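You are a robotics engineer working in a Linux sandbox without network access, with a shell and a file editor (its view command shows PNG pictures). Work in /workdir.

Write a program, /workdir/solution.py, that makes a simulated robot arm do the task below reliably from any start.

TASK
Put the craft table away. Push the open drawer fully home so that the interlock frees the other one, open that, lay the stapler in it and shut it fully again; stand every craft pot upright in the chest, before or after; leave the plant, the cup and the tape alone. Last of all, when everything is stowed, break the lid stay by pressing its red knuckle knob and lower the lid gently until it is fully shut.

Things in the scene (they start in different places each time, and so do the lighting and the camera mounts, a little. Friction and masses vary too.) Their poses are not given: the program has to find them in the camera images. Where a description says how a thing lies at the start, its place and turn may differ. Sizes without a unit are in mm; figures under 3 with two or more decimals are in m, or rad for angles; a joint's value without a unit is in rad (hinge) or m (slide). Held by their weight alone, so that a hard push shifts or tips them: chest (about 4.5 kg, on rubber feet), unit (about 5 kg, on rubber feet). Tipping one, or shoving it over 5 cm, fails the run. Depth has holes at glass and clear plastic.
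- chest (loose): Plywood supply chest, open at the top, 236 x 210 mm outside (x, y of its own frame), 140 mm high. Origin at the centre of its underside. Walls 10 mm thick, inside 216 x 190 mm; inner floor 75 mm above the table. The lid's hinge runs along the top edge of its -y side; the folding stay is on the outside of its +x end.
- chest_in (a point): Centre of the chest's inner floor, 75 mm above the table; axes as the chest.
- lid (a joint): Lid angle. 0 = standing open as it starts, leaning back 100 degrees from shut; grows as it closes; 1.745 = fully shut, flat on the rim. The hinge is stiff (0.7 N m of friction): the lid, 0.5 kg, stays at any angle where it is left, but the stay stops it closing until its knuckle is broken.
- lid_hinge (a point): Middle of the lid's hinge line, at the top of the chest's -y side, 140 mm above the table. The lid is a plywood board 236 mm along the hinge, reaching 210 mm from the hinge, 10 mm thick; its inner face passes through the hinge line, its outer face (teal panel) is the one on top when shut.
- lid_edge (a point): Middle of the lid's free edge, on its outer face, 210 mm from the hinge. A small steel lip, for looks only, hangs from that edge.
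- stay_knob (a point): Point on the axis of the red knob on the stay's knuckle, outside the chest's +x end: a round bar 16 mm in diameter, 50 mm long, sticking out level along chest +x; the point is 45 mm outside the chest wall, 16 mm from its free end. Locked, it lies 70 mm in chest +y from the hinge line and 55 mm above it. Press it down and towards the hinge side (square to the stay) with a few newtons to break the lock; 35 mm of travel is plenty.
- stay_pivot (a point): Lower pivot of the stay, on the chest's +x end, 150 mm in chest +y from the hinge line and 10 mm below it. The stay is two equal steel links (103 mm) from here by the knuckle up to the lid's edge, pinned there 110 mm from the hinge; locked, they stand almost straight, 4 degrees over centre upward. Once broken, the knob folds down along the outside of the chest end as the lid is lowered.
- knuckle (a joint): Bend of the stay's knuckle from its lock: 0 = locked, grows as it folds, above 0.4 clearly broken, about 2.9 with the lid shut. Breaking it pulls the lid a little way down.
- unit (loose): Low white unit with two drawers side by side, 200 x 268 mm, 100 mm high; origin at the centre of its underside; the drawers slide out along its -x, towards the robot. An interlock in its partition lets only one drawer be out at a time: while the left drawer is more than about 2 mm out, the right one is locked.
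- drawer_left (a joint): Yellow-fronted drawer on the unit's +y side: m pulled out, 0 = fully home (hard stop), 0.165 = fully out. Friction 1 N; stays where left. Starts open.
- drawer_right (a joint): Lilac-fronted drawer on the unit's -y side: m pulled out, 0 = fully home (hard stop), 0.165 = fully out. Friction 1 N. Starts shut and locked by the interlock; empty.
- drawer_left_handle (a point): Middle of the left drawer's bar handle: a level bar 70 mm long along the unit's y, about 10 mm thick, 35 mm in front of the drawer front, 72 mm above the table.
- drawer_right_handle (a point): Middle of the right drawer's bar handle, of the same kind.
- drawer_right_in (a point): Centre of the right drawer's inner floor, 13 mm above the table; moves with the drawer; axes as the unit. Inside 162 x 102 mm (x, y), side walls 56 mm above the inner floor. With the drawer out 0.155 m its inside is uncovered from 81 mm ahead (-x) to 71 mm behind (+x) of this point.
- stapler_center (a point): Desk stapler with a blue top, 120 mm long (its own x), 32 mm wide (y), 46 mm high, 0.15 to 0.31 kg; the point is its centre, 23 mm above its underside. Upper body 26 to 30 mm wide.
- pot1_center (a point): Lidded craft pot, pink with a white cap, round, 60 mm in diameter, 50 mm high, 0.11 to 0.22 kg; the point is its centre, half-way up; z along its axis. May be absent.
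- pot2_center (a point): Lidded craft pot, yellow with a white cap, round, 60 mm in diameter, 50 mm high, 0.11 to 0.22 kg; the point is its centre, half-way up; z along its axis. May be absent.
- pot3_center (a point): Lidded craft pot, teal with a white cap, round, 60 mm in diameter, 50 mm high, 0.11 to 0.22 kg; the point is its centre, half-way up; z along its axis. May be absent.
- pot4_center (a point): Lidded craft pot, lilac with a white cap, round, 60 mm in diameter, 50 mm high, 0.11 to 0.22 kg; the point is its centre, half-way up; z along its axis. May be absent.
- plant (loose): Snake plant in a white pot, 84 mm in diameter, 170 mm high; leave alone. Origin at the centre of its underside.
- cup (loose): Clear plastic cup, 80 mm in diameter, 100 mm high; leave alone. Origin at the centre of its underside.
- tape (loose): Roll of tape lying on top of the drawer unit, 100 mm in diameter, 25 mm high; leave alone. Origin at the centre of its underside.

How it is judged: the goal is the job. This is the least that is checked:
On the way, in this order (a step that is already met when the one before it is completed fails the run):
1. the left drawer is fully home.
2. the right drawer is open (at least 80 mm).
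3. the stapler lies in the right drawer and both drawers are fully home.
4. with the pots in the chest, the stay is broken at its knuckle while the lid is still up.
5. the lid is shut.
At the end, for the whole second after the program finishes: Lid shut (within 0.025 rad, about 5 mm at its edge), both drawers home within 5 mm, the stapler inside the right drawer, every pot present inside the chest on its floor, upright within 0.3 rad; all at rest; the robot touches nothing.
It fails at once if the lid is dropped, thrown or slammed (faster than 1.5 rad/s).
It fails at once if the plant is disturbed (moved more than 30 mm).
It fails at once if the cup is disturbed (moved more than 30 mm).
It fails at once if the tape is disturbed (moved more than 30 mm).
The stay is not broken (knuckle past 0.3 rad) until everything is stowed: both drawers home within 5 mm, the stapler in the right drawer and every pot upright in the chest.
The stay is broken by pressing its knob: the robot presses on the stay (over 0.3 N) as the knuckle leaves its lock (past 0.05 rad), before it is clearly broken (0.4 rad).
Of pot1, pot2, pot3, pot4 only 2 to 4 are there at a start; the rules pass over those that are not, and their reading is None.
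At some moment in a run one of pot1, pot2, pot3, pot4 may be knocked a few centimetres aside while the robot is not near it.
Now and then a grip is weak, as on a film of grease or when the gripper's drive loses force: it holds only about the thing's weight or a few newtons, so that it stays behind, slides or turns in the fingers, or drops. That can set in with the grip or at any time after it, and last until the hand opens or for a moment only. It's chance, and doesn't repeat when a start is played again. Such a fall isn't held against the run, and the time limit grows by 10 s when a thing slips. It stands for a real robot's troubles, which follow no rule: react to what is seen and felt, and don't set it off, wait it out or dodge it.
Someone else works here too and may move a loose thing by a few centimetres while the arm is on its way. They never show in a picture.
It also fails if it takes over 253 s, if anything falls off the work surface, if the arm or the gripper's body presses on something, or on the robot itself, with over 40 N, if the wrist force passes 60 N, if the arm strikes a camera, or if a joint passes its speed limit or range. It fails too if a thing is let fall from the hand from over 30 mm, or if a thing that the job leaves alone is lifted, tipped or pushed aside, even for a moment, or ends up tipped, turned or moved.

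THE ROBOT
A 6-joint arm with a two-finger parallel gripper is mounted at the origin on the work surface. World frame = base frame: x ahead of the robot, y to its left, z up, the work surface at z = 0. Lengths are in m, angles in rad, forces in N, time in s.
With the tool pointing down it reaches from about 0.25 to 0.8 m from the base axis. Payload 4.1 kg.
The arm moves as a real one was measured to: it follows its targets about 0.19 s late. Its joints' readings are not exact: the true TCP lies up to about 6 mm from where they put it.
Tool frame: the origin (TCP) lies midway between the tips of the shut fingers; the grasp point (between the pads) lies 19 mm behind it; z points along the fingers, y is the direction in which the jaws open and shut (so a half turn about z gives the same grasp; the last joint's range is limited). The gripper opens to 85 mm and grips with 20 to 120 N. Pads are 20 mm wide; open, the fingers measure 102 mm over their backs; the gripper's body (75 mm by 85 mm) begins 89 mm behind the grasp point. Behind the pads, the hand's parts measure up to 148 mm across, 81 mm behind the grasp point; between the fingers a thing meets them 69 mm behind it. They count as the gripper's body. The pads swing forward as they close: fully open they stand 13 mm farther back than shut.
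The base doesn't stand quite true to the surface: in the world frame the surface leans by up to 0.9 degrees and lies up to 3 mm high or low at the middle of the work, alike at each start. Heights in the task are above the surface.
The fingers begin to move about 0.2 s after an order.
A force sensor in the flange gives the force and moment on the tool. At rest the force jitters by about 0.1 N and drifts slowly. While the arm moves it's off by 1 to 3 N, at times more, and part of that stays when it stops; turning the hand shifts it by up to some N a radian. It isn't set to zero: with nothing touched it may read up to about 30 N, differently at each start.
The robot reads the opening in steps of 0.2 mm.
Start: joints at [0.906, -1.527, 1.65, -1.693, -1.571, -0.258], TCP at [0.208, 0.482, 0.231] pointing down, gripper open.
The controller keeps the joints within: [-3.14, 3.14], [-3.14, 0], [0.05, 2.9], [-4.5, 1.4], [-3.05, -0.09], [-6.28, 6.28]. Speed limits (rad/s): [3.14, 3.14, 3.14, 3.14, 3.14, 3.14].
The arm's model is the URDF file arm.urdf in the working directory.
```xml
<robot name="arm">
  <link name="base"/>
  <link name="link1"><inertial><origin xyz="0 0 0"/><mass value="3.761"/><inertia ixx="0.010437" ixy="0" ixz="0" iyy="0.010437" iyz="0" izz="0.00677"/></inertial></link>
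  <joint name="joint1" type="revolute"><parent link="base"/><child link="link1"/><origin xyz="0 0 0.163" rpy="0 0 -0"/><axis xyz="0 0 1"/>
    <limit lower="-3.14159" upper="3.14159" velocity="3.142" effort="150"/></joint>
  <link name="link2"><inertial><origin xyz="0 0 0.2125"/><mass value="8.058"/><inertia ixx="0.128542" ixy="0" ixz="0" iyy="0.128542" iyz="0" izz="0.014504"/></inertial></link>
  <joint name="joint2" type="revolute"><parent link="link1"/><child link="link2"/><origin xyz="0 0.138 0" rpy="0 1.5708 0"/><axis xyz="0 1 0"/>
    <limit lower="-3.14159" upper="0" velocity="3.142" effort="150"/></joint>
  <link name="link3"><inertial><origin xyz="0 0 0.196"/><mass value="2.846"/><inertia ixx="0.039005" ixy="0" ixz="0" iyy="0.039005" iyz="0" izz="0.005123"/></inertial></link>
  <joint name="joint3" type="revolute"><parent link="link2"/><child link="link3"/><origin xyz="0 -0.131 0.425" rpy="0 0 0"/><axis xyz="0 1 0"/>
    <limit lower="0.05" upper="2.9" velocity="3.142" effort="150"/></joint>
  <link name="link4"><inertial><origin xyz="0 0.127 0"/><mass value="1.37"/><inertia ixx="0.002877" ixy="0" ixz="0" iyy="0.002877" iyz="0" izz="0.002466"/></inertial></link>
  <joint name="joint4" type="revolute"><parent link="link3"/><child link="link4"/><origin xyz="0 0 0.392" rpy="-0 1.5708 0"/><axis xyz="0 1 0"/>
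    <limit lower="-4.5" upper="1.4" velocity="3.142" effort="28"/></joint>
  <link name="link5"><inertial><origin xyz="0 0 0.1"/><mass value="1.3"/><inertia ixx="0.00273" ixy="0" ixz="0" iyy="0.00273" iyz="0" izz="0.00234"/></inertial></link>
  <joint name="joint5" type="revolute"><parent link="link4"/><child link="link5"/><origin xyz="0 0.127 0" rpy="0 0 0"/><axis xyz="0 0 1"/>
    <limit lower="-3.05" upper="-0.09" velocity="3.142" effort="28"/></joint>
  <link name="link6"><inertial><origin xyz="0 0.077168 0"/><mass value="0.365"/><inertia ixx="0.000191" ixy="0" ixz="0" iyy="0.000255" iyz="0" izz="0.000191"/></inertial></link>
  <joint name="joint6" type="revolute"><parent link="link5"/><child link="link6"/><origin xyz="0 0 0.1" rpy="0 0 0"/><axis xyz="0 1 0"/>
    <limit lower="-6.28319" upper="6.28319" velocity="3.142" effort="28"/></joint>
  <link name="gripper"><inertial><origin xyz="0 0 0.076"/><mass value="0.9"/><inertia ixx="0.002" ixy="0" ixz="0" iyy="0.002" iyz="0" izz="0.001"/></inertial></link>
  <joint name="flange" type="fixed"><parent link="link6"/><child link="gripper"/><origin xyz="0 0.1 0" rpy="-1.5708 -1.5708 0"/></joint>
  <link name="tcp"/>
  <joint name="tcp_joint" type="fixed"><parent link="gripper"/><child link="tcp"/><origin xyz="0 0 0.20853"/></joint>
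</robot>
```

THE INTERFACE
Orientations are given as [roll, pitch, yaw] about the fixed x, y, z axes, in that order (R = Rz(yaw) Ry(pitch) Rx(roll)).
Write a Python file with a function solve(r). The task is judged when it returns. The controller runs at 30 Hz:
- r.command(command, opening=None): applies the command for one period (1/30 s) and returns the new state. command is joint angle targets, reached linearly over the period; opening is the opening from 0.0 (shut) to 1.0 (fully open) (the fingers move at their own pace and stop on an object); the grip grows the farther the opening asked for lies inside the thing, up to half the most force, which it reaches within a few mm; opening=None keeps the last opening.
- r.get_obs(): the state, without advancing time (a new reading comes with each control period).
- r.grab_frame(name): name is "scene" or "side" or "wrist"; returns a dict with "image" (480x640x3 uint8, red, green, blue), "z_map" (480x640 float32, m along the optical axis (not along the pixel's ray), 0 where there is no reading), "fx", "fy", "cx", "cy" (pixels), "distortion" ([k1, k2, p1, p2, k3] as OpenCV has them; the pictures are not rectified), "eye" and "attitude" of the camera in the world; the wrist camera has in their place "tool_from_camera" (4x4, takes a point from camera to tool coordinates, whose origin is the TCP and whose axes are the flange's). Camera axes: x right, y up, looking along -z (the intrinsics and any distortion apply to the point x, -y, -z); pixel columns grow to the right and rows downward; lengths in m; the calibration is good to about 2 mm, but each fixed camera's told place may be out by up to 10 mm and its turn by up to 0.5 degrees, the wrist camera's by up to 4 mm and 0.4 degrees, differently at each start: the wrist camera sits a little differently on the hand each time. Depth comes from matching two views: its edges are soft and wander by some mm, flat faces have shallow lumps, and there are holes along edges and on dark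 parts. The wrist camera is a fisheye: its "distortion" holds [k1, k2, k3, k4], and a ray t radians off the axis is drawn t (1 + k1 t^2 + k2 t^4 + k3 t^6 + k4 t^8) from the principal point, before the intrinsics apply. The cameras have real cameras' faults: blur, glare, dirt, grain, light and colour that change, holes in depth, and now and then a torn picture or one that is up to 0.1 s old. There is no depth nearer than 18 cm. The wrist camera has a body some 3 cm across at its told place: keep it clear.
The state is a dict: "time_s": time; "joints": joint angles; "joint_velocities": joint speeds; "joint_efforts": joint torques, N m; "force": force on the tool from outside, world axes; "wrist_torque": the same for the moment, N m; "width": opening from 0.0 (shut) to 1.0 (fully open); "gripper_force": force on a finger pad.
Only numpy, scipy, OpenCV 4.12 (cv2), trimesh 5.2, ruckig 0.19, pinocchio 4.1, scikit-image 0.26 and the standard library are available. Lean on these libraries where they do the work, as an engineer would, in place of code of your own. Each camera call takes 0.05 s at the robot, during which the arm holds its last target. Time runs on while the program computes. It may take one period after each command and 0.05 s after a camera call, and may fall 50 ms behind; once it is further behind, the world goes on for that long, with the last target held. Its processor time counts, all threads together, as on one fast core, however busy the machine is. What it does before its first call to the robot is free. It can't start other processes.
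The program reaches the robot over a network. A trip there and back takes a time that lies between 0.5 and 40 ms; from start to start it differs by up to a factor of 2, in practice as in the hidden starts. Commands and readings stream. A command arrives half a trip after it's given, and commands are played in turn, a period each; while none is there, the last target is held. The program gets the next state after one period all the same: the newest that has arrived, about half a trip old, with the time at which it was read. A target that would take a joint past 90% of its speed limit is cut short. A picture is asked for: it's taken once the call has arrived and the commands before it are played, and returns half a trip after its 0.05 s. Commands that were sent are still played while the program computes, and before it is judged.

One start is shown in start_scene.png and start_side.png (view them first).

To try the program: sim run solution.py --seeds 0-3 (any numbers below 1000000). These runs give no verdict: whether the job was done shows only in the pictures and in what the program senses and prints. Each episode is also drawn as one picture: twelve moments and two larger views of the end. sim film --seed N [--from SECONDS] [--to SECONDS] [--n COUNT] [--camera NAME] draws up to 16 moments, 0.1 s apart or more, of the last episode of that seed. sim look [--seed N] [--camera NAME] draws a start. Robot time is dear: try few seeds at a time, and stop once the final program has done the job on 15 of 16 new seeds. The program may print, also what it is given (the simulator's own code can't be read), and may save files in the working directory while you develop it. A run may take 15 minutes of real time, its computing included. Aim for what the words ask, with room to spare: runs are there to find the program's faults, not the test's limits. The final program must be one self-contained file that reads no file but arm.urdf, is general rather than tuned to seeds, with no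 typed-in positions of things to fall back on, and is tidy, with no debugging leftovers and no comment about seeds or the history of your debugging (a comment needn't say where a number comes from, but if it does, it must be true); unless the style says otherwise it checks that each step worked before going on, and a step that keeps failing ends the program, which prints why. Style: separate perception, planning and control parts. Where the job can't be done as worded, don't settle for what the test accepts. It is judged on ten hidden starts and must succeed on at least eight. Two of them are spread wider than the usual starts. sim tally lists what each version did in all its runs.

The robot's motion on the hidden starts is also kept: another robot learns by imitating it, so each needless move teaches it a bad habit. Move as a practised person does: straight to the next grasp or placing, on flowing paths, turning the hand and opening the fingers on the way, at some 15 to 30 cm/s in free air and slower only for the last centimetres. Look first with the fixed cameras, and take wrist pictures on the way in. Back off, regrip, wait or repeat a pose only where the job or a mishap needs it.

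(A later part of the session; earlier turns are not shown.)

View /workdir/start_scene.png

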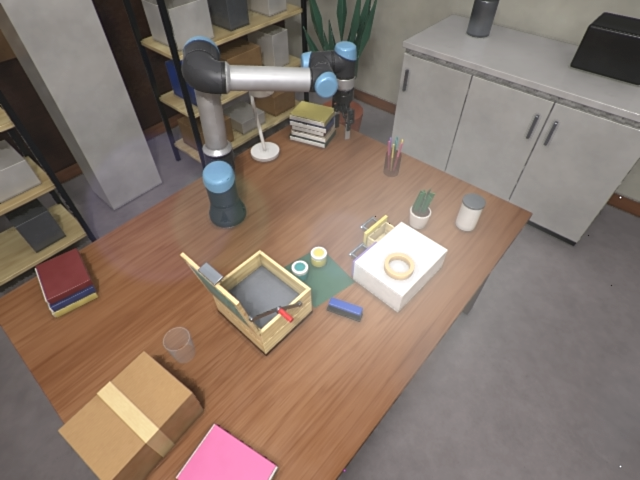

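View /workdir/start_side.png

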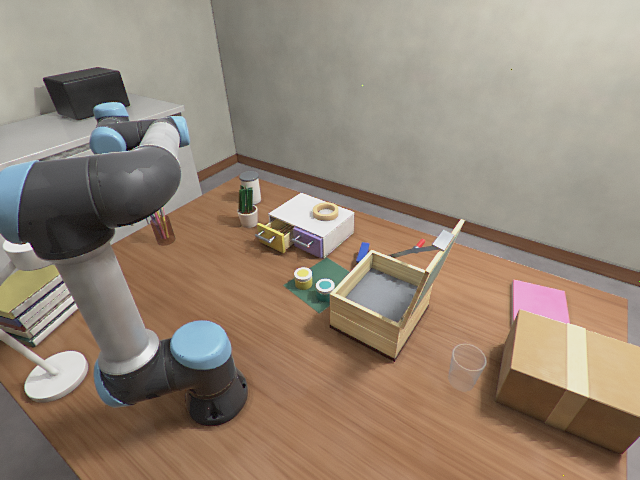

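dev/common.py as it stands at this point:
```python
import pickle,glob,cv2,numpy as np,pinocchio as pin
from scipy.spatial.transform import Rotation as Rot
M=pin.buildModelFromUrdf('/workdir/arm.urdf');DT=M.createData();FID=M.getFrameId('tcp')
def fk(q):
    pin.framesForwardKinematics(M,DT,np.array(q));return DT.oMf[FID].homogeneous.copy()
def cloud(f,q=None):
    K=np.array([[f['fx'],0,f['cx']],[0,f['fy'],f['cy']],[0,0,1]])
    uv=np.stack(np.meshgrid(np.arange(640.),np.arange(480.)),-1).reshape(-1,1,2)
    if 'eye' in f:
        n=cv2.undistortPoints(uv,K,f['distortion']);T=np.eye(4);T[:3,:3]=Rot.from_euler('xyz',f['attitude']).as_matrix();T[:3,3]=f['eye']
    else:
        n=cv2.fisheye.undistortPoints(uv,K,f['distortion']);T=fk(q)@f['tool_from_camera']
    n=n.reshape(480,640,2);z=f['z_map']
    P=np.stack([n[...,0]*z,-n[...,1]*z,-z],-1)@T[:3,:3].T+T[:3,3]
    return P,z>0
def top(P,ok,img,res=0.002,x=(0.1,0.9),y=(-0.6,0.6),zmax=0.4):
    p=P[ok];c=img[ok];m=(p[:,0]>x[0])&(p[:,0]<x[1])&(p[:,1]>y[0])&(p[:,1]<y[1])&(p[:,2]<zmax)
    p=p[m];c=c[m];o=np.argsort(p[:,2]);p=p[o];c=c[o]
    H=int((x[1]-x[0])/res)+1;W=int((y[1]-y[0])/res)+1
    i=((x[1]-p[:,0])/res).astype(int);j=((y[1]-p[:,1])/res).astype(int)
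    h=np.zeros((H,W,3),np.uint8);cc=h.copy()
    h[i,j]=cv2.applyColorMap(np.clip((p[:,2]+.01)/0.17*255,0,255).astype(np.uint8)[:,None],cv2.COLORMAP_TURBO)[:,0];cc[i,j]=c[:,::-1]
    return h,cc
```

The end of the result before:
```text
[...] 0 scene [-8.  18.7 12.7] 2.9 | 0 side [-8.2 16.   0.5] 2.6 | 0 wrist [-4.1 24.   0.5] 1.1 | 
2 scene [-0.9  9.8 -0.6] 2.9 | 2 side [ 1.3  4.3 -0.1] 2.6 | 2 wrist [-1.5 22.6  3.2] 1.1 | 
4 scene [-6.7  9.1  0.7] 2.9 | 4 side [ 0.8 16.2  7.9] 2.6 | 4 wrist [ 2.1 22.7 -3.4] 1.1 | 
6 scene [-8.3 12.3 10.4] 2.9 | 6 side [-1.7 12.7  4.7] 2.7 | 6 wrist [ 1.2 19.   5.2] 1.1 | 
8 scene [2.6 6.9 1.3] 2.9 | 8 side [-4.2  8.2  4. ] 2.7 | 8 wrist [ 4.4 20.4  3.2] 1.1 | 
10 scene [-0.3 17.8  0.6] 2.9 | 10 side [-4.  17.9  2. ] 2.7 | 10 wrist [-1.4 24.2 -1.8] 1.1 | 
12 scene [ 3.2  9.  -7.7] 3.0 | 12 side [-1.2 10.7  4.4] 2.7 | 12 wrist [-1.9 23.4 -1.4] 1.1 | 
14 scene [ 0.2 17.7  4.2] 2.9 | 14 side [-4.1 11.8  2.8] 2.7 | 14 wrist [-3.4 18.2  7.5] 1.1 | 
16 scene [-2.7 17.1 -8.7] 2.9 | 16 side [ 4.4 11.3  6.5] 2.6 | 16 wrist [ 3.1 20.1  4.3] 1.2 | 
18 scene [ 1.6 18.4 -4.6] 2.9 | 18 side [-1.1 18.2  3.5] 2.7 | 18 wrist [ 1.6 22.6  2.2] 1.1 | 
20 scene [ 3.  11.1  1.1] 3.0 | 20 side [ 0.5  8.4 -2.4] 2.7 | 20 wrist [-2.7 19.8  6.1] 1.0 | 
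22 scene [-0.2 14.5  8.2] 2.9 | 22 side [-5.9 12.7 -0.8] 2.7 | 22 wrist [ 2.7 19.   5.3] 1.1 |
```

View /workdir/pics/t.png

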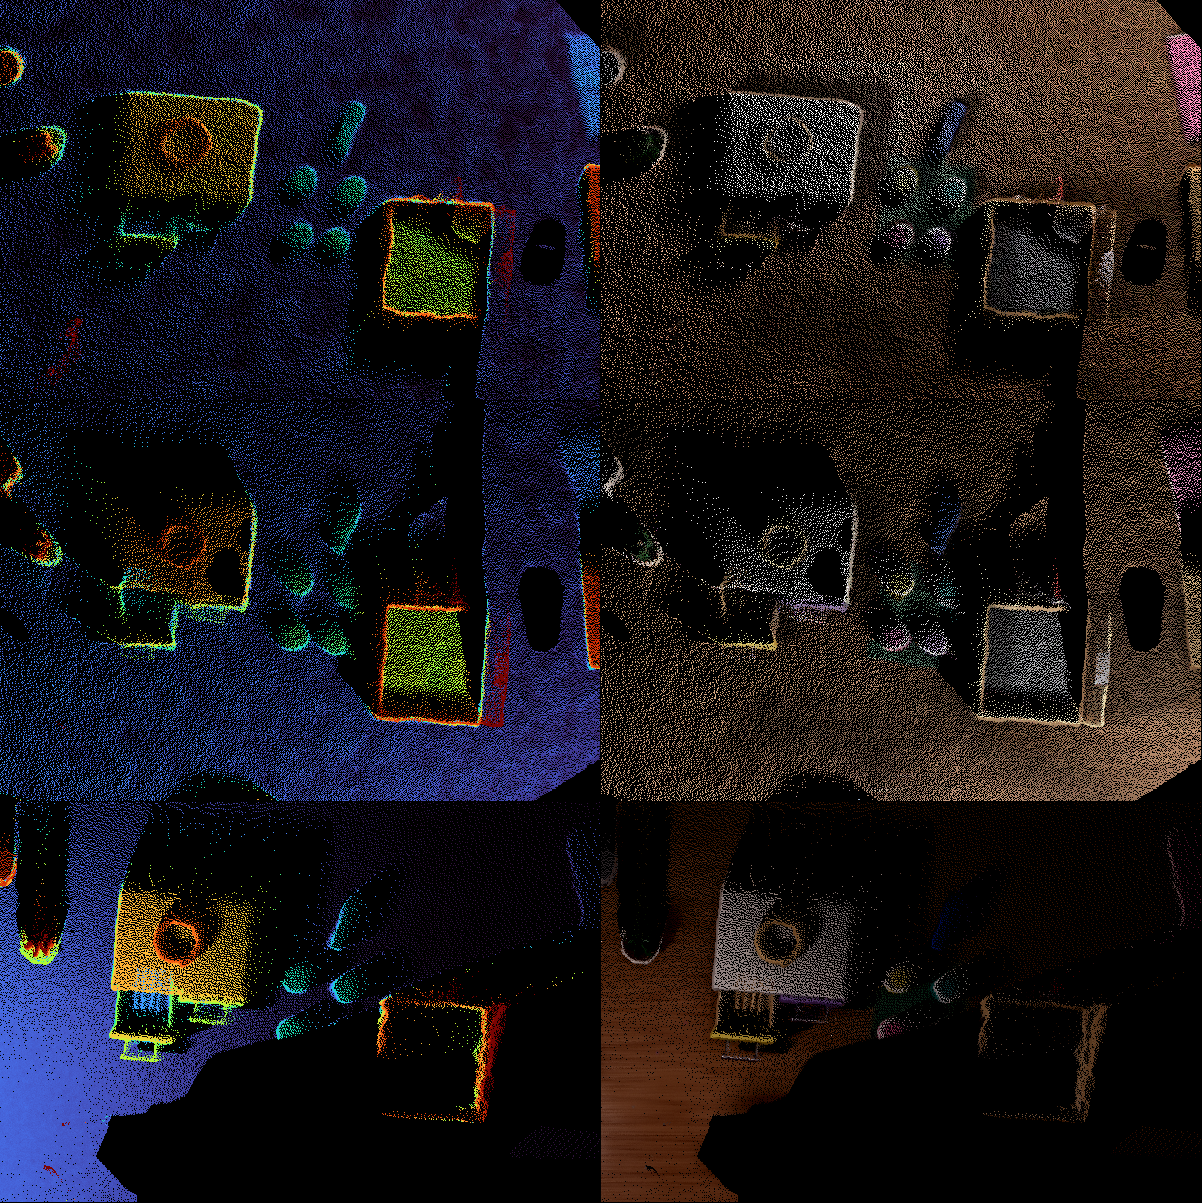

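```bash
cd /workdir; cat > dev/base.py <<'E'
import numpy as np, cv2, pinocchio as pin
from scipy.spatial.transform import Rotation
cv2.setNumThreads(1)
DT=1/30
def rot2(a):
    c,s=np.cos(a),np.sin(a);return np.array([[c,-s],[s,c]])
class Kin:
    def __init__(s):
        s.m=pin.buildModelFromUrdf('/workdir/arm.urdf');s.d=s.m.createData();s.f=s.m.getFrameId('tcp')
    def fk(s,q):
        pin.framesForwardKinematics(s.m,s.d,q);return s.d.oMf[s.f].homogeneous
    def ik(s,p,q):
        R=pin.exp3(np.array([p[4],p[5],0.]))@pin.rpy.rpyToMatrix(np.pi,0,p[3])
        for _ in range(30):
            T=s.fk(q);e=np.r_[p[:3]-T[:3,3],pin.log3(R@T[:3,:3].T)]
            if np.abs(e).max()<1e-5:break
            J=pin.computeFrameJacobian(s.m,s.d,q,s.f,pin.LOCAL_WORLD_ALIGNED)
            q=q+np.clip(np.linalg.solve(J,e),-.3,.3)
        return q
E
cat > dev/v2.py <<'E'
from common import *
# rough layout statistics from a band correlation
from base import rot2
def level(P,ok):
    p=P[ok];t=p[(p[:,0]>.15)&(p[:,0]<.8)&(abs(p[:,1])<.55)&(abs(p[:,2])<.03)]
    for th in(.02,.01,.006,.006):
        A=np.c_[t[:,:2],np.ones(len(t))];c=np.linalg.lstsq(A,t[:,2],rcond=None)[0];t=t[abs(t[:,2]-A@c)<th]
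    P=P.copy();P[...,2]-=P[...,:2]@c[:2]+c[2];return P
ims=[]
for s in range(24):
    d=pickle.load(open('data/s%02d.pkl'%s,'rb'));Ps=[];cs=[]
    for n in['scene','side','wrist']:
        P,ok=cloud(d[n][0],d['obs']['joints']);P=level(P,ok);Ps.append(P[ok]);cs.append(d[n][0]['image'][ok])
    P=np.vstack(Ps);h,c=top(P,np.ones(len(P),bool),np.vstack(cs),res=.004,x=(0.0,.9),y=(-.75,.75));ims.append(h)
cv2.imwrite('pics/t.png',np.vstack([np.hstack(ims[i:i+4]) for i in range(0,24,4)]))
E
python dev/v2.py
```

View /workdir/pics/t.png

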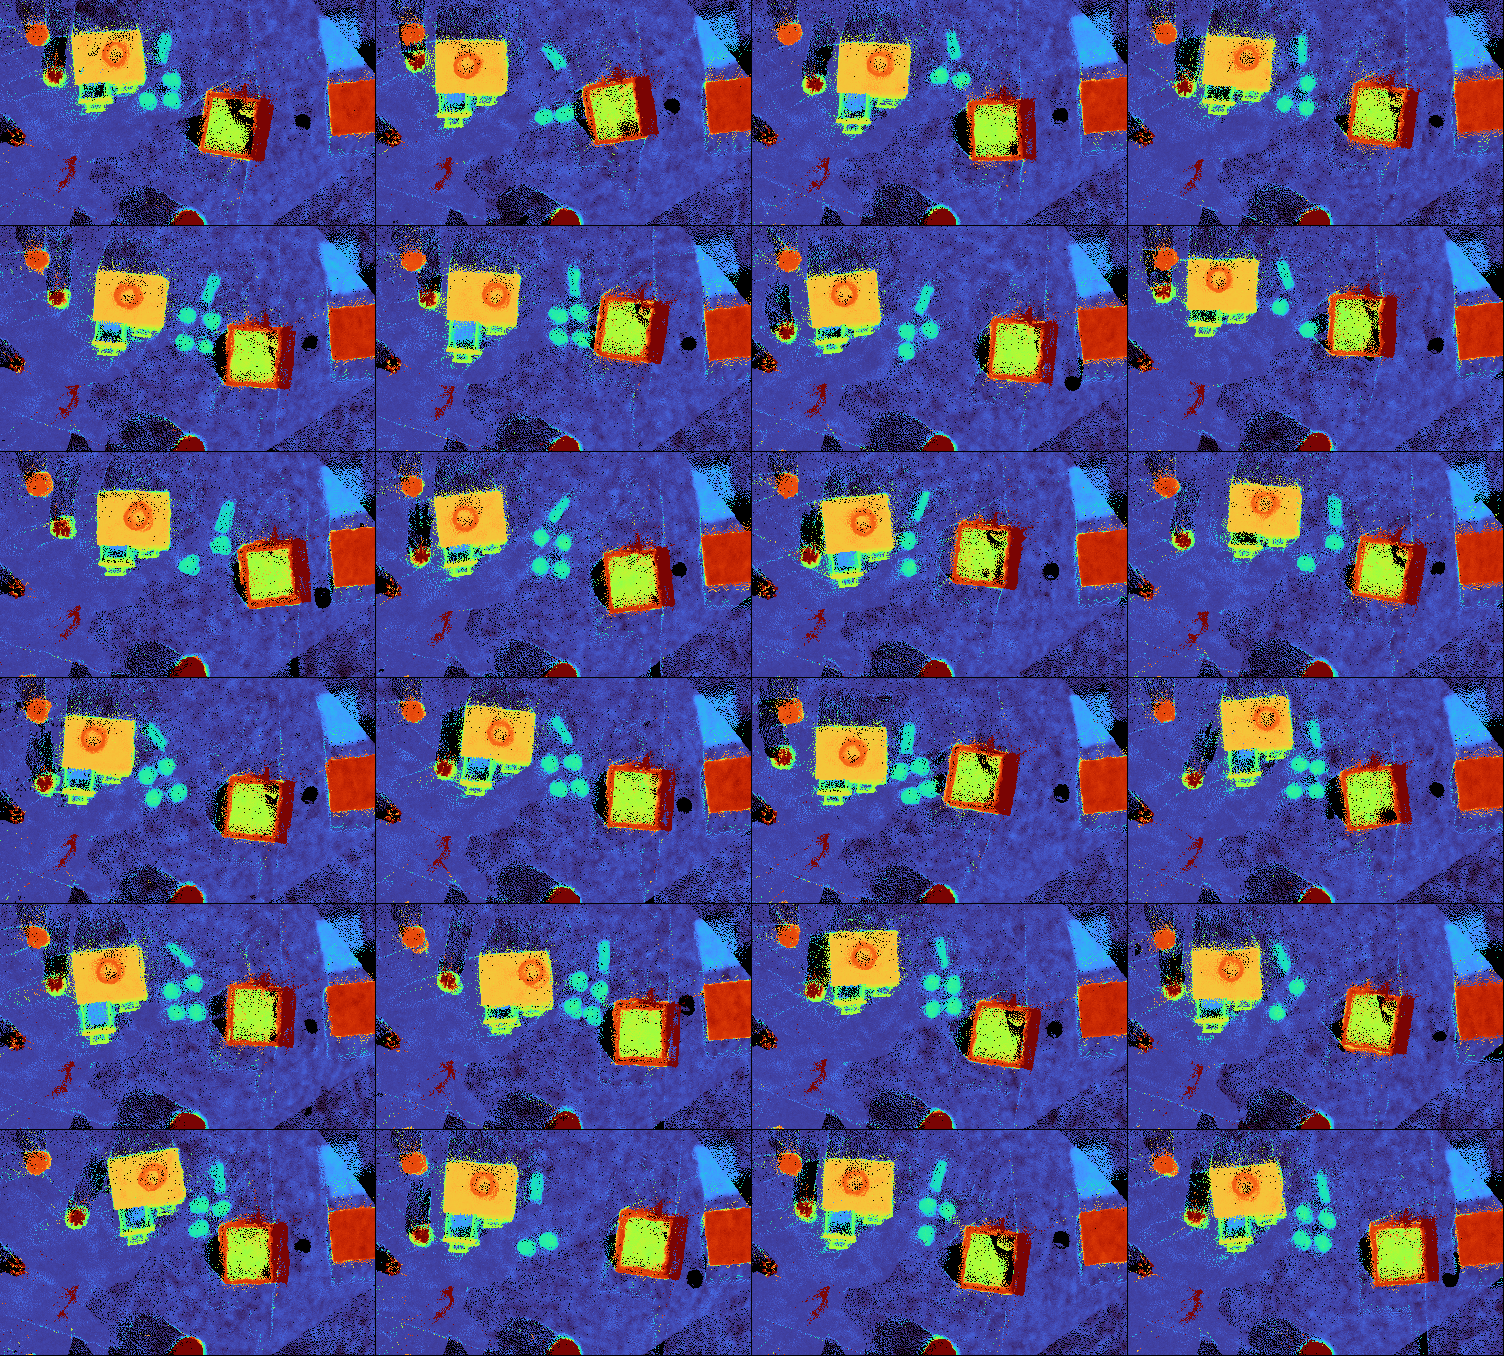

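```bash
cd /workdir; cat > dev/ex1.py <<'E'
import sys,pickle,time;sys.path.insert(0,'/workdir/dev')
from base import *
def solve(r):
    K=Kin();o=r.get_obs();q=np.array(o['joints']);T=K.fk(q)
    st=dict(p=np.r_[T[:3,3],np.arctan2(T[1,0],T[0,0]),0,0],q=q);log=[];pics=[]
    def pic(tag):
        o0=r.get_obs();f=r.grab_frame('wrist');pics.append((tag,f,o0,r.get_obs(),len(log)))
    def go(p,T,op=None,shots=()):
        p0=st['p'];p=np.array(p,float);n=int(T*30)
        for i in range(1,n+1):
            u=i/n;st['p']=p0+(p-p0)*(10*u**3-15*u**4+6*u**5);st['q']=K.ik(st['p'],st['q'])
            o=r.command(st['q'],op);log.append((st['p'],op,o))
            if i in shots:pic('mov')
    def rest(tag,op=None):
        go(st['p'],.5,op);pic(tag)
    h=np.pi/2
    pic('start')
    go([.36,.28,.15,h,0,0],1.5,0.);rest('left')
    go([.44,.17,.15,h,0,0],1.,.33);rest('right')
    go([.44,.17,.30,h,0,0],1.2,None,(18,));rest('hi')
    go([.44,.17,.15,h,0,0],1.2,None,(12,24));rest('right')
    go([.55,.0,.17,0,0,0],1.5,1.);rest('a')
    go([.62,-.05,.12,0,0,0],1.,None);rest('stap')
    go([.46,.0,.13,0,0,0],1.,None);rest('pot')
    go([.46,.0,.13,h,0,0],1.,None);rest('pot90')
    go([.46,.0,.13,2*h,0,0],1.,None);rest('pot180')
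    go([.42,-.05,.24,h,0,0],1.,None)
    go([.40,-.24,.24,h,0,0],1.,None);rest('chest')
    go([.55,-.24,.29,h,-.6,0],1.5,0.);rest('knob')
    pickle.dump((log,pics,[r.grab_frame(n) for n in('scene','side')]),open('/workdir/data/ex1.pkl','wb'))
E
sim run dev/ex1.py --seeds 4; cat > dev/v3.py <<'E'
from common import *
log,pics,fx=pickle.load(open('data/ex1.pkl','rb'))
ims=[]
for tag,f,o0,o1,k in pics:
    out=[]
    for o in(o0,o1):
        P,ok=cloud(f,o['joints']);T=fk(o['joints']);t=P[ok];t=t[(np.linalg.norm(t[:,:2]-T[:2,3],axis=1)<.3)&(abs(t[:,2])<.03)]
        for th in(.02,.01,.004,.004):
            A=np.c_[t[:,:2]-T[:2,3],np.ones(len(t))];c=np.linalg.lstsq(A,t[:,2],rcond=None)[0];t=t[abs(t[:,2]-A@c)<th]
        out.append((c*1000).round(1))
    print(tag,round(o0['time_s'],3),round(o1['time_s'],3),round(log[min(k,len(log)-1)][2]['time_s'],3),T[:3,3].round(3),*out)
    if tag in('left','right','stap','pot','chest','knob'):
        z=cv2.applyColorMap(np.clip((P[...,2]+.01)/.2*255,0,255).astype(np.uint8),cv2.COLORMAP_TURBO);z[~ok]=0
        ims.append(np.vstack([f['image'][...,::-1],z]))
del ims[2]
cv2.imwrite('pics/t.png',np.hstack(ims[:3]));cv2.imwrite('pics/t2.png',np.hstack(ims[3:]))
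for p,op,o in log[:62]: print(round(o['time_s'],3),(p[:3]*1000).round(1),(fk(o['joints'])[:3,3]*1000).round(1),round(o['width']*85,1),round(o['gripper_force'],1),o['force'].round(1))
E
python dev/v3.py
```

View /workdir/pics/t.png

View /workdir/pics/t2.png

```text
seed 4: ran (21.58 s)
  peaks (forces smoothed over 0.04 s; joint_speed as a share of its limit): {'wrist_N': 1.15, 'joint_speed': 0.85}
seed 4 drawn, picture: /workdir/pics/film_25_4.png
1 run
start 0.0 0.05 0.083 [0.208 0.482 0.231] [-1.  21.9  8.2] [-1.  21.9  8.3]
left 2.05 2.1 2.133 [0.36 0.28 0.15] [ 5.3 17.9  5.2] [ 5.3 17.9  5.2]
right 3.6 3.658 3.692 [0.44 0.17 0.15] [ 7.3 15.5  3.7] [ 7.3 15.5  3.7]
mov 4.258 4.308 4.342 [0.44  0.17  0.198] [ 7.4 15.4  3.8] [ 7.5 15.  13.6]
hi 5.408 5.458 5.492 [0.44 0.17 0.3 ] [ 7.8 15.5  3.7] [ 7.7 15.5  3.7]
mov 5.858 5.908 5.942 [0.44  0.17  0.285] [ 7.6 15.8  3.6] [ 7.8 16.1 -1.7]
mov 6.308 6.367 6.4 [0.441 0.17  0.206] [ 7.2 15.7  3.6] [ 7.2 16.1 -8.9]
right 7.267 7.317 7.35 [0.44 0.17 0.15] [ 7.3 15.4  3.7] [ 7.3 15.4  3.7]
a 9.317 9.367 9.4 [0.55 0.   0.17] [ 6.  14.1  2. ] [ 6.  14.1  2. ]
stap 10.867 10.917 10.95 [ 0.62 -0.05  0.12] [ 6.4 14.   1.7] [ 6.4 14.   1.7]
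pot 12.417 12.467 12.5 [ 0.46 -0.    0.13] [ 6.2 12.8  1.9] [ 6.2 12.8  1.9]
pot90 13.967 14.025 14.058 [ 0.46 -0.    0.13] [ 8.4 10.1  1.7] [ 8.4 10.1  1.7]
pot180 15.525 15.575 15.608 [ 0.46 -0.    0.13] [12.6 11.5  1.8] [12.6 11.5  1.8]
chest 18.075 18.125 18.158 [ 0.4  -0.24  0.24] [ 8.5  5.2 -1. ] [ 8.5  5.2 -1. ]
knob 20.125 20.175 20.125 [ 0.55 -0.24  0.29] [ 2.7  9.1 -0.6] [ 2.7  9.  -0.6]
0.083 [207.7 482.1 231.1] [207.7 482.1 231.2] 85.1 0.0 [-10.8  -1.2  -3.2]
0.117 [207.8 482.  231.1] [207.7 482.1 231.2] 85.1 0.0 [-10.7  -1.3  -3.3]
0.15 [208.1 481.6 230.9] [207.7 482.1 231.1] 85.1 0.0 [-10.6  -1.2  -2.8]
0.183 [208.7 480.9 230.7] [207.8 482.1 231.1] 85.1 0.0 [-10.6  -1.   -2.8]
0.217 [209.5 479.8 230.2] [207.8 482.  231.1] 85.1 0.0 [-11.1  -1.   -2.5]
0.25 [210.6 478.3 229.6] [208.  481.8 231. ] 85.1 0.0 [-11.   -0.9  -2.6]
0.283 [212.2 476.2 228.8] [208.3 481.4 230.9] 81.4 0.0 [-11.   -1.1  -2.3]
0.317 [214.2 473.6 227.7] [208.8 480.8 230.6] 76.7 0.0 [-10.7  -0.6  -2.5]
0.35 [216.5 470.4 226.4] [209.4 479.9 230.2] 71.8 0.0 [-11.2  -0.4  -3.2]
0.383 [219.4 466.7 224.9] [210.4 478.6 229.7] 66.6 0.0 [-12.   -0.   -3.8]
0.417 [222.6 462.4 223.2] [211.7 476.9 229. ] 61.7 0.0 [-11.    0.3  -2.8]
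0.45 [226.3 457.5 221.3] [213.4 474.8 228.2] 56.8 0.0 [-10.9   0.9  -2.6]
0.483 [230.4 452.1 219.1] [215.4 472.2 227.1] 51.9 0.0 [-10.9   0.8  -3. ]
0.517 [234.8 446.1 216.7] [217.8 469.  225.9] 46.7 0.0 [-10.9   0.7  -2.9]
0.55 [239.7 439.7 214.1] [220.6 465.4 224.4] 41.8 0.0 [-12.    0.1  -3.9]
0.583 [244.9 432.8 211.4] [223.8 461.2 222.7] 36.9 0.0 [-11.    0.1  -3.2]
0.617 [250.3 425.6 208.4] [227.4 456.5 220.9] 32.0 0.0 [-10.7  -0.4  -2.1]
0.65 [256.1 418.  205.4] [231.4 451.3 218.8] 26.8 0.0 [-10.6   0.1  -2.6]
0.683 [262.  410.1 202.2] [235.8 445.7 216.5] 21.9 0.0 [-11.    0.6  -2.4]
0.717 [268.1 402.  199. ] [240.5 439.5 214. ] 17.0 0.0 [-11.6  -0.   -3.1]
0.75 [274.4 393.7 195.6] [245.6 433.  211.4] 12.0 0.0 [-11.2   0.6  -2.9]
0.783 [280.7 385.3 192.3] [250.9 426.1 208.6] 6.9 0.0 [-9.6 -0.5 -2.7]
0.817 [287.  376.9 188.9] [256.5 418.8 205.7] 2.0 0.0 [-9.7 -0.6 -2. ]
0.85 [293.3 368.5 185.5] [262.3 411.3 202.7] 0.2 0.0 [-10.4   0.9  -3. ]
0.883 [299.6 360.2 182.2] [268.2 403.5 199.5] 0.0 0.0 [-9.8  0.3 -3.3]
0.917 [305.7 352.1 178.9] [274.3 395.6 196.3] 0.0 0.0 [-9.1 -0.3 -3.4]
0.95 [311.7 344.2 175.8] [280.4 387.5 193.1] 0.0 0.0 [-9.4 -1.2 -4.5]
0.983 [317.4 336.6 172.7] [286.6 379.4 189.8] 0.0 0.0 [-9.6 -1.4 -3.1]
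1.017 [322.9 329.3 169.8] [292.7 371.4 186.6] 0.0 0.0 [-10.   -0.3  -3.6]
1.05 [328.  322.4 167. ] [298.7 363.4 183.3] 0.0 0.0 [-9.   0.1 -2.1]
1.083 [332.9 316.  164.5] [304.6 355.5 180.2] 0.0 0.0 [-9.2 -0.4 -1.6]
1.117 [337.4 310.1 162.1] [310.4 347.8 177.1] 0.0 0.0 [-9.1 -1.6 -3.1]
1.15 [341.4 304.6 159.9] [315.9 340.4 174.1] 0.0 0.0 [-9.4 -1.3 -2.1]
1.183 [345.1 299.8 157.9] [321.2 333.3 171.2] 0.0 0.0 [-9.1 -1.1 -2.6]
1.217 [348.4 295.4 156.2] [326.2 326.6 168.5] 0.0 0.0 [-8.8 -2.3 -3.5]
1.25 [351.2 291.7 154.7] [330.9 320.2 166. ] 0.0 0.0 [-8.8 -1.8 -2.8]
1.283 [353.6 288.5 153.4] [335.2 314.3 163.6] 0.0 0.0 [-9.3 -1.5 -2.8]
1.317 [355.5 285.9 152.4] [339.2 308.8 161.4] 0.0 0.0 [-8.5 -1.9 -4.1]
1.35 [357.1 283.9 151.6] [342.8 303.9 159.4] 0.0 0.0 [-8.7 -2.1 -3.3]
1.383 [358.2 282.3 150.9] [346.  299.5 157.7] 0.0 0.0 [-8.1 -1.4 -4.3]
1.417 [359.1 281.2 150.5] [348.8 295.6 156.1] 0.0 0.0 [-7.7 -2.7 -3.1]
1.45 [359.6 280.5 150.2] [351.2 292.3 154.8] 0.0 0.0 [-8.  -2.2 -3.7]
1.483 [359.9 280.2 150.1] [353.2 289.4 153.7] 0.0 0.0 [-8.9 -2.2 -4.5]
1.517 [360. 280. 150.] [354.9 287.1 152.8] 0.0 0.0 [-9.1 -2.3 -4.1]
1.55 [360. 280. 150.] [356.3 285.3 152.1] 0.0 0.0 [-9.5 -2.2 -3.6]
1.583 [360. 280. 150.] [357.3 283.8 151.5] 0.0 0.0 [-9.2 -2.3 -3.5]
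1.617 [360. 280. 150.] [358.  282.7 151. ] 0.0 0.0 [-10.   -3.1  -3.5]
1.65 [360. 280. 150.] [358.6 281.9 150.7] 0.0 0.0 [-9.4 -2.9 -3.5]
1.683 [360. 280. 150.] [359.  281.4 150.5] 0.0 0.0 [-8.9 -2.3 -3.5]
1.717 [360. 280. 150.] [359.3 281.  150.4] 0.0 0.0 [-9.3 -2.5 -3.4]
1.75 [360. 280. 150.] [359.5 280.7 150.3] 0.0 0.0 [-8.7 -2.5 -3.4]
1.783 [360. 280. 150.] [359.7 280.5 150.2] 0.0 0.0 [-9.3 -2.1 -3.6]
1.817 [360. 280. 150.] [359.8 280.3 150.1] 0.0 0.0 [-9.3 -1.8 -3.1]
1.85 [360. 280. 150.] [359.8 280.2 150.1] 0.0 0.0 [-9.4 -1.9 -3.4]
1.883 [360. 280. 150.] [359.9 280.2 150.1] 0.0 0.0 [-9.3 -2.2 -3.4]
1.917 [360. 280. 150.] [359.9 280.1 150. ] 0.0 0.0 [-9.5 -1.7 -3.2]
1.95 [360. 280. 150.] [359.9 280.1 150. ] 0.0 0.0 [-9.4 -1.8 -3. ]
1.983 [360. 280. 150.] [360.  280.1 150. ] 0.0 0.0 [-9.1 -1.8 -3. ]
2.017 [360. 280. 150.] [360. 280. 150.] 0.0 0.0 [-9.5 -2.  -3.4]
2.05 [360. 280. 150.] [360. 280. 150.] 0.0 0.0 [-9.5 -1.7 -3.1]
2.133 [360. 280. 150.] [360. 280. 150.] 0.0 0.0 [-9.6 -1.7 -3.2]
2.167 [360.2 279.7 150. ] [360. 280. 150.] 0.0 0.0 [-9.5 -1.7 -3. ]
```

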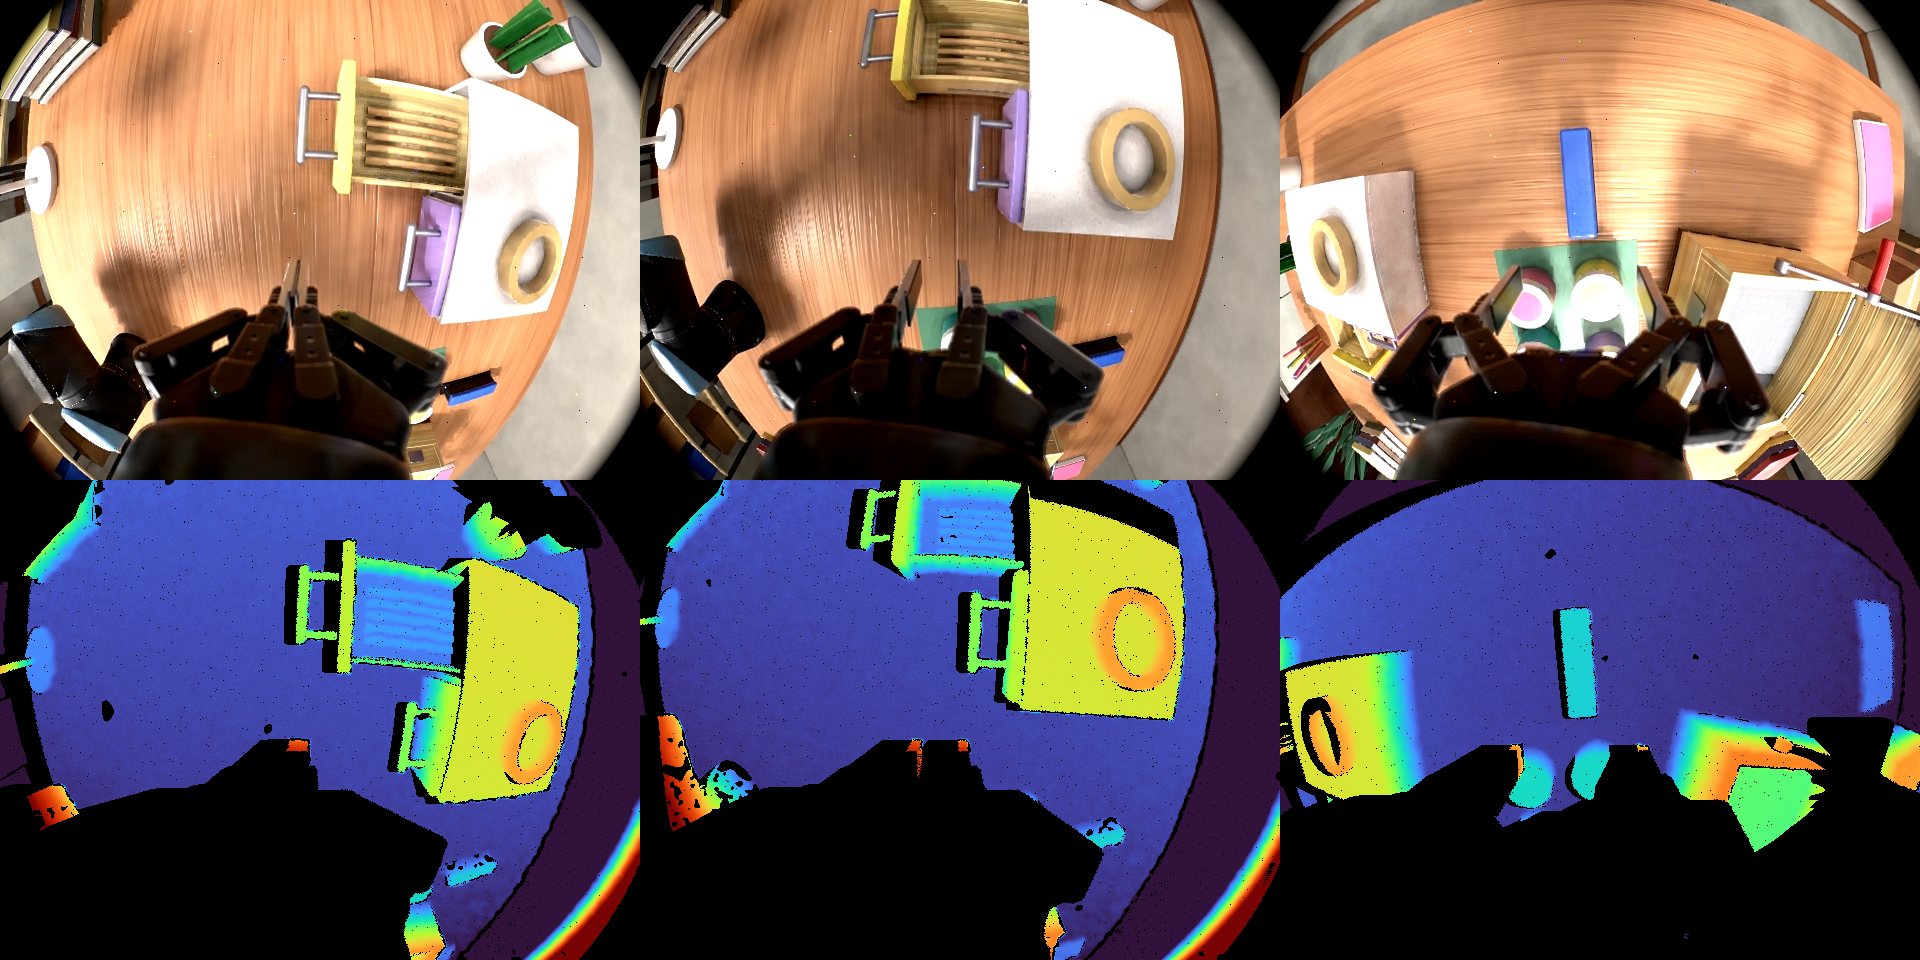

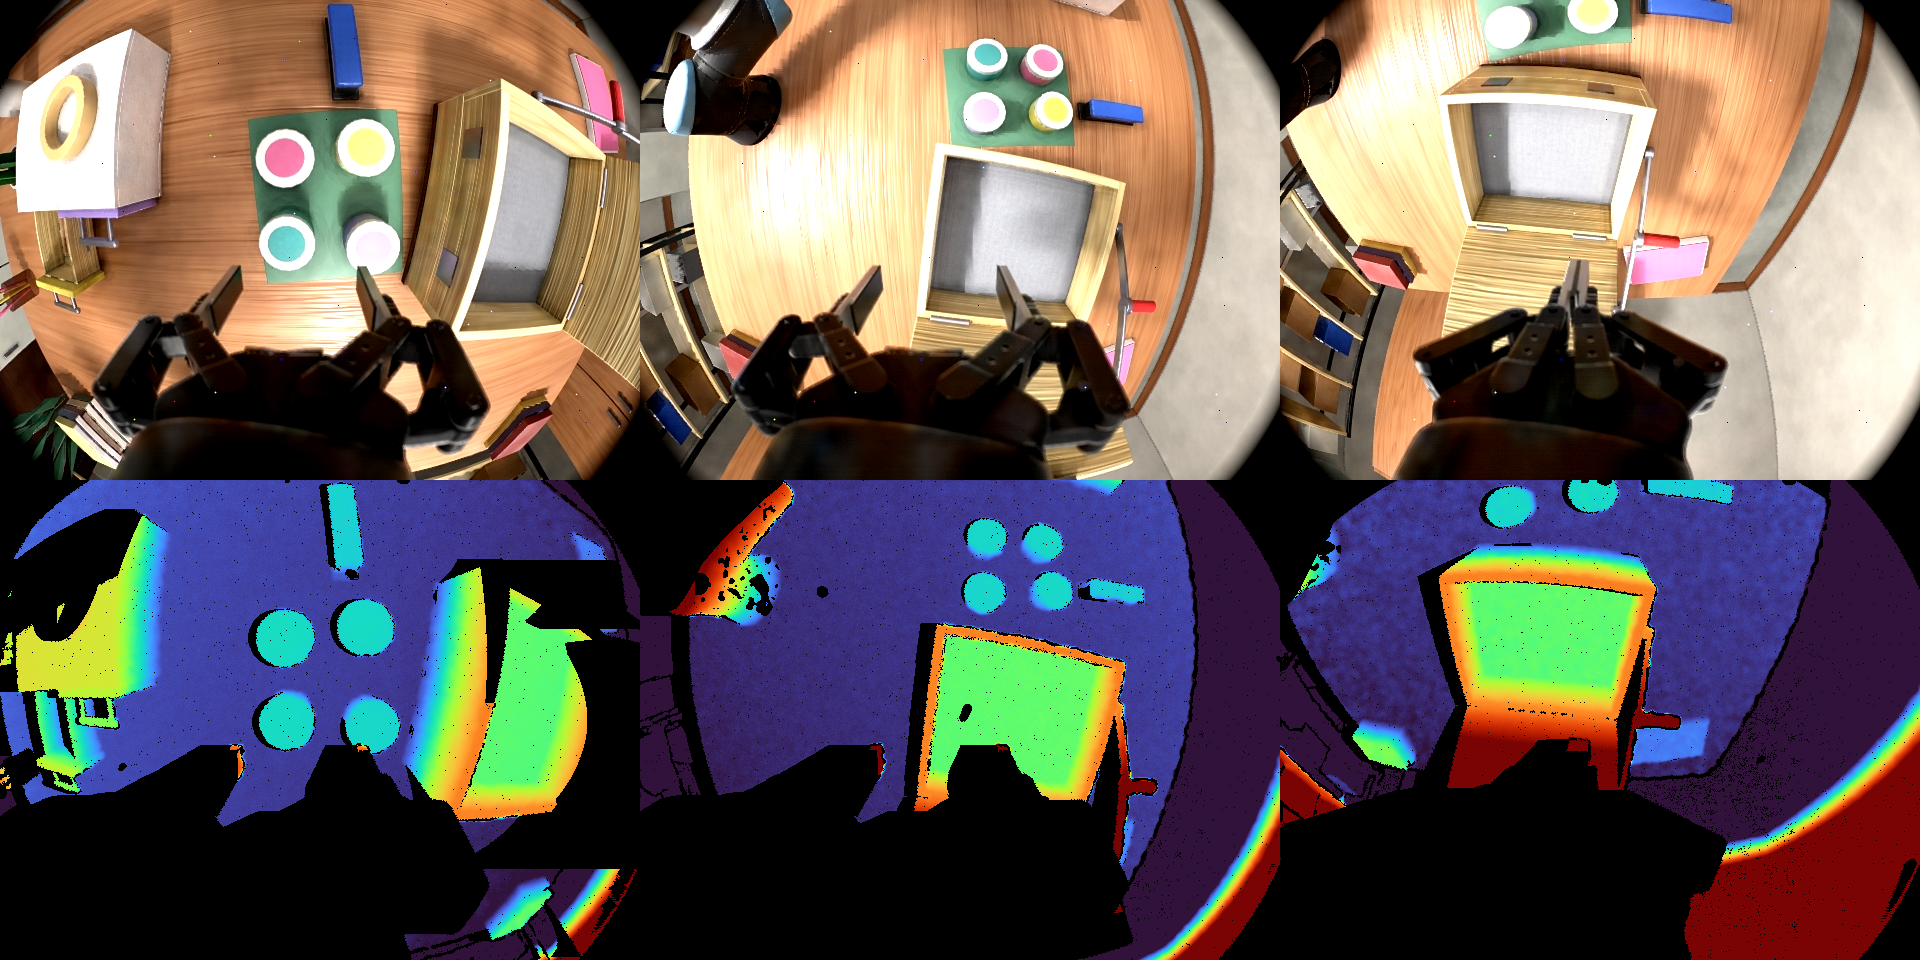

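```bash
cd /workdir; cat > dev/v4.py <<'E'
from common import *
from base import rot2
log,pics,fx=pickle.load(open('data/ex1.pkl','rb'))
def lev(i):
    tag,f,o,_,_=pics[i];P,ok=cloud(f,o['joints']);T=fk(o['joints']);t=P[ok];t=t[(np.linalg.norm(t[:,:2]-T[:2,3],axis=1)<.3)&(abs(t[:,2])<.03)]
    for th in(.02,.01,.004,.004):
        A=np.c_[t[:,:2],np.ones(len(t))];c=np.linalg.lstsq(A,t[:,2],rcond=None)[0];t=t[abs(t[:,2]-A@c)<th]
    p=P[ok];p[:,2]-=p[:,:2]@c[:2]+c[2];return p,f['image'][ok]
def plot(a,b,c,ar,br,s=2000):
    im=np.full((int((br[1]-br[0])*s),int((ar[1]-ar[0])*s),3),255,np.uint8)
    for v in np.arange(-.4,.4,.01):
        col=(120,120,120) if abs(v*20-round(v*20))<1e-6 else (225,225,225)
        x=int((v-ar[0])*s);y=int((br[1]-v)*s);cv2.line(im,(x,0),(x,2000),col);cv2.line(im,(0,y),(2000,y),col)
        if col[0]==120:cv2.putText(im,'%d'%round(v*1000),(x,12),0,.4,0);cv2.putText(im,'%d'%round(v*1000),(0,y),0,.4,0)
    i=((br[1]-b)*s).astype(int);j=((a-ar[0])*s).astype(int);m=(i>=0)&(i<im.shape[0])&(j>=0)&(j<im.shape[1]);im[i[m],j[m]]=c[m];return im
def hc(p,z=.13):return cv2.applyColorMap(np.clip(p[:,2]/z*255,0,255).astype(np.uint8)[:,None],cv2.COLORMAP_TURBO)[:,0]
p,c=lev(4);t=p[(abs(p[:,2]-.1)<.003)&(p[:,0]>.4)&(abs(p[:,1]-.25)<.2)&(p[:,0]<.76)]
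g=np.zeros((1000,1000),np.uint8);g[(t[:,1]*1000).astype(int),(t[:,0]*1000).astype(int)]=1;g=cv2.morphologyEx(g,cv2.MORPH_CLOSE,np.ones((7,7)));g=cv2.morphologyEx(g,cv2.MORPH_OPEN,np.ones((15,15)))
cn=max(cv2.findContours(g,0,1)[0],key=cv2.contourArea);R=cv2.minAreaRect(cn);print(R)
yaw=np.radians((R[2]+45)%90-45);ctr=np.array(R[0])/1000+.0005
p=np.vstack([lev(i)[0] for i in(1,2,4)]);p[:,:2]=(p[:,:2]-ctr)@rot2(yaw);p=p[p[:,2]>.006];p=p[np.argsort(p[:,2])]
a=plot(p[:,0],p[:,1],hc(p),(-.3,.12),(-.15,.15))
m=abs(p[:,1]+.066)<.02;b=plot(p[m,0],p[m,2],hc(p[m]),(-.3,.12),(-.01,.13))
m=abs(p[:,1]-.066)<.02;d=plot(p[m,0],p[m,2],hc(p[m]),(-.3,.12),(-.01,.13))
L=np.vstack([a,b,d])
p=np.vstack([lev(i)[0] for i in(13,14)]);t=p[(abs(p[:,2]-.11)<.02)&(p[:,1]<-.09)&(p[:,1]>-.38)&(abs(p[:,0]-.42)<.18)]
g=np.zeros((1000,1000),np.uint8);g[(t[:,1]*1000+500).astype(int),(t[:,0]*1000).astype(int)]=1;g=cv2.morphologyEx(g,cv2.MORPH_CLOSE,np.ones((7,7)))
cn=max(cv2.findContours(g,0,1)[0],key=cv2.contourArea);R=cv2.minAreaRect(cn);print(R)
yaw=np.radians((R[2]+45)%90-45);ctr=np.array(R[0])/1000+[0,-.5]
p[:,:2]=(p[:,:2]-ctr)@rot2(yaw);p=p[(p[:,2]>.006)&(abs(p[:,0])<.2)];p=p[np.argsort(p[:,2])]
a=plot(p[:,0],p[:,1],hc(p,.3),(-.2,.22),(-.18,.14),1600);b=plot(p[:,1],p[:,2],hc(p,.3),(-.2,.22),(-.0,.37),1600)
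Rr=np.vstack([a,b]);h=max(len(L),len(Rr));pad=lambda i:cv2.copyMakeBorder(i,0,h-len(i),0,0,0)
cv2.imwrite('pics/t.png',np.hstack([pad(L),pad(Rr)]))
E
python dev/v4.py
```

View /workdir/pics/t.png

```text
((619.5357666015625, 321.69677734375), (260.1544494628906, 198.99041748046875), 87.83892822265625)
((490.935546875, 251.441650390625), (210.59133911132812, 227.08309936523438), 82.3666763305664)
```

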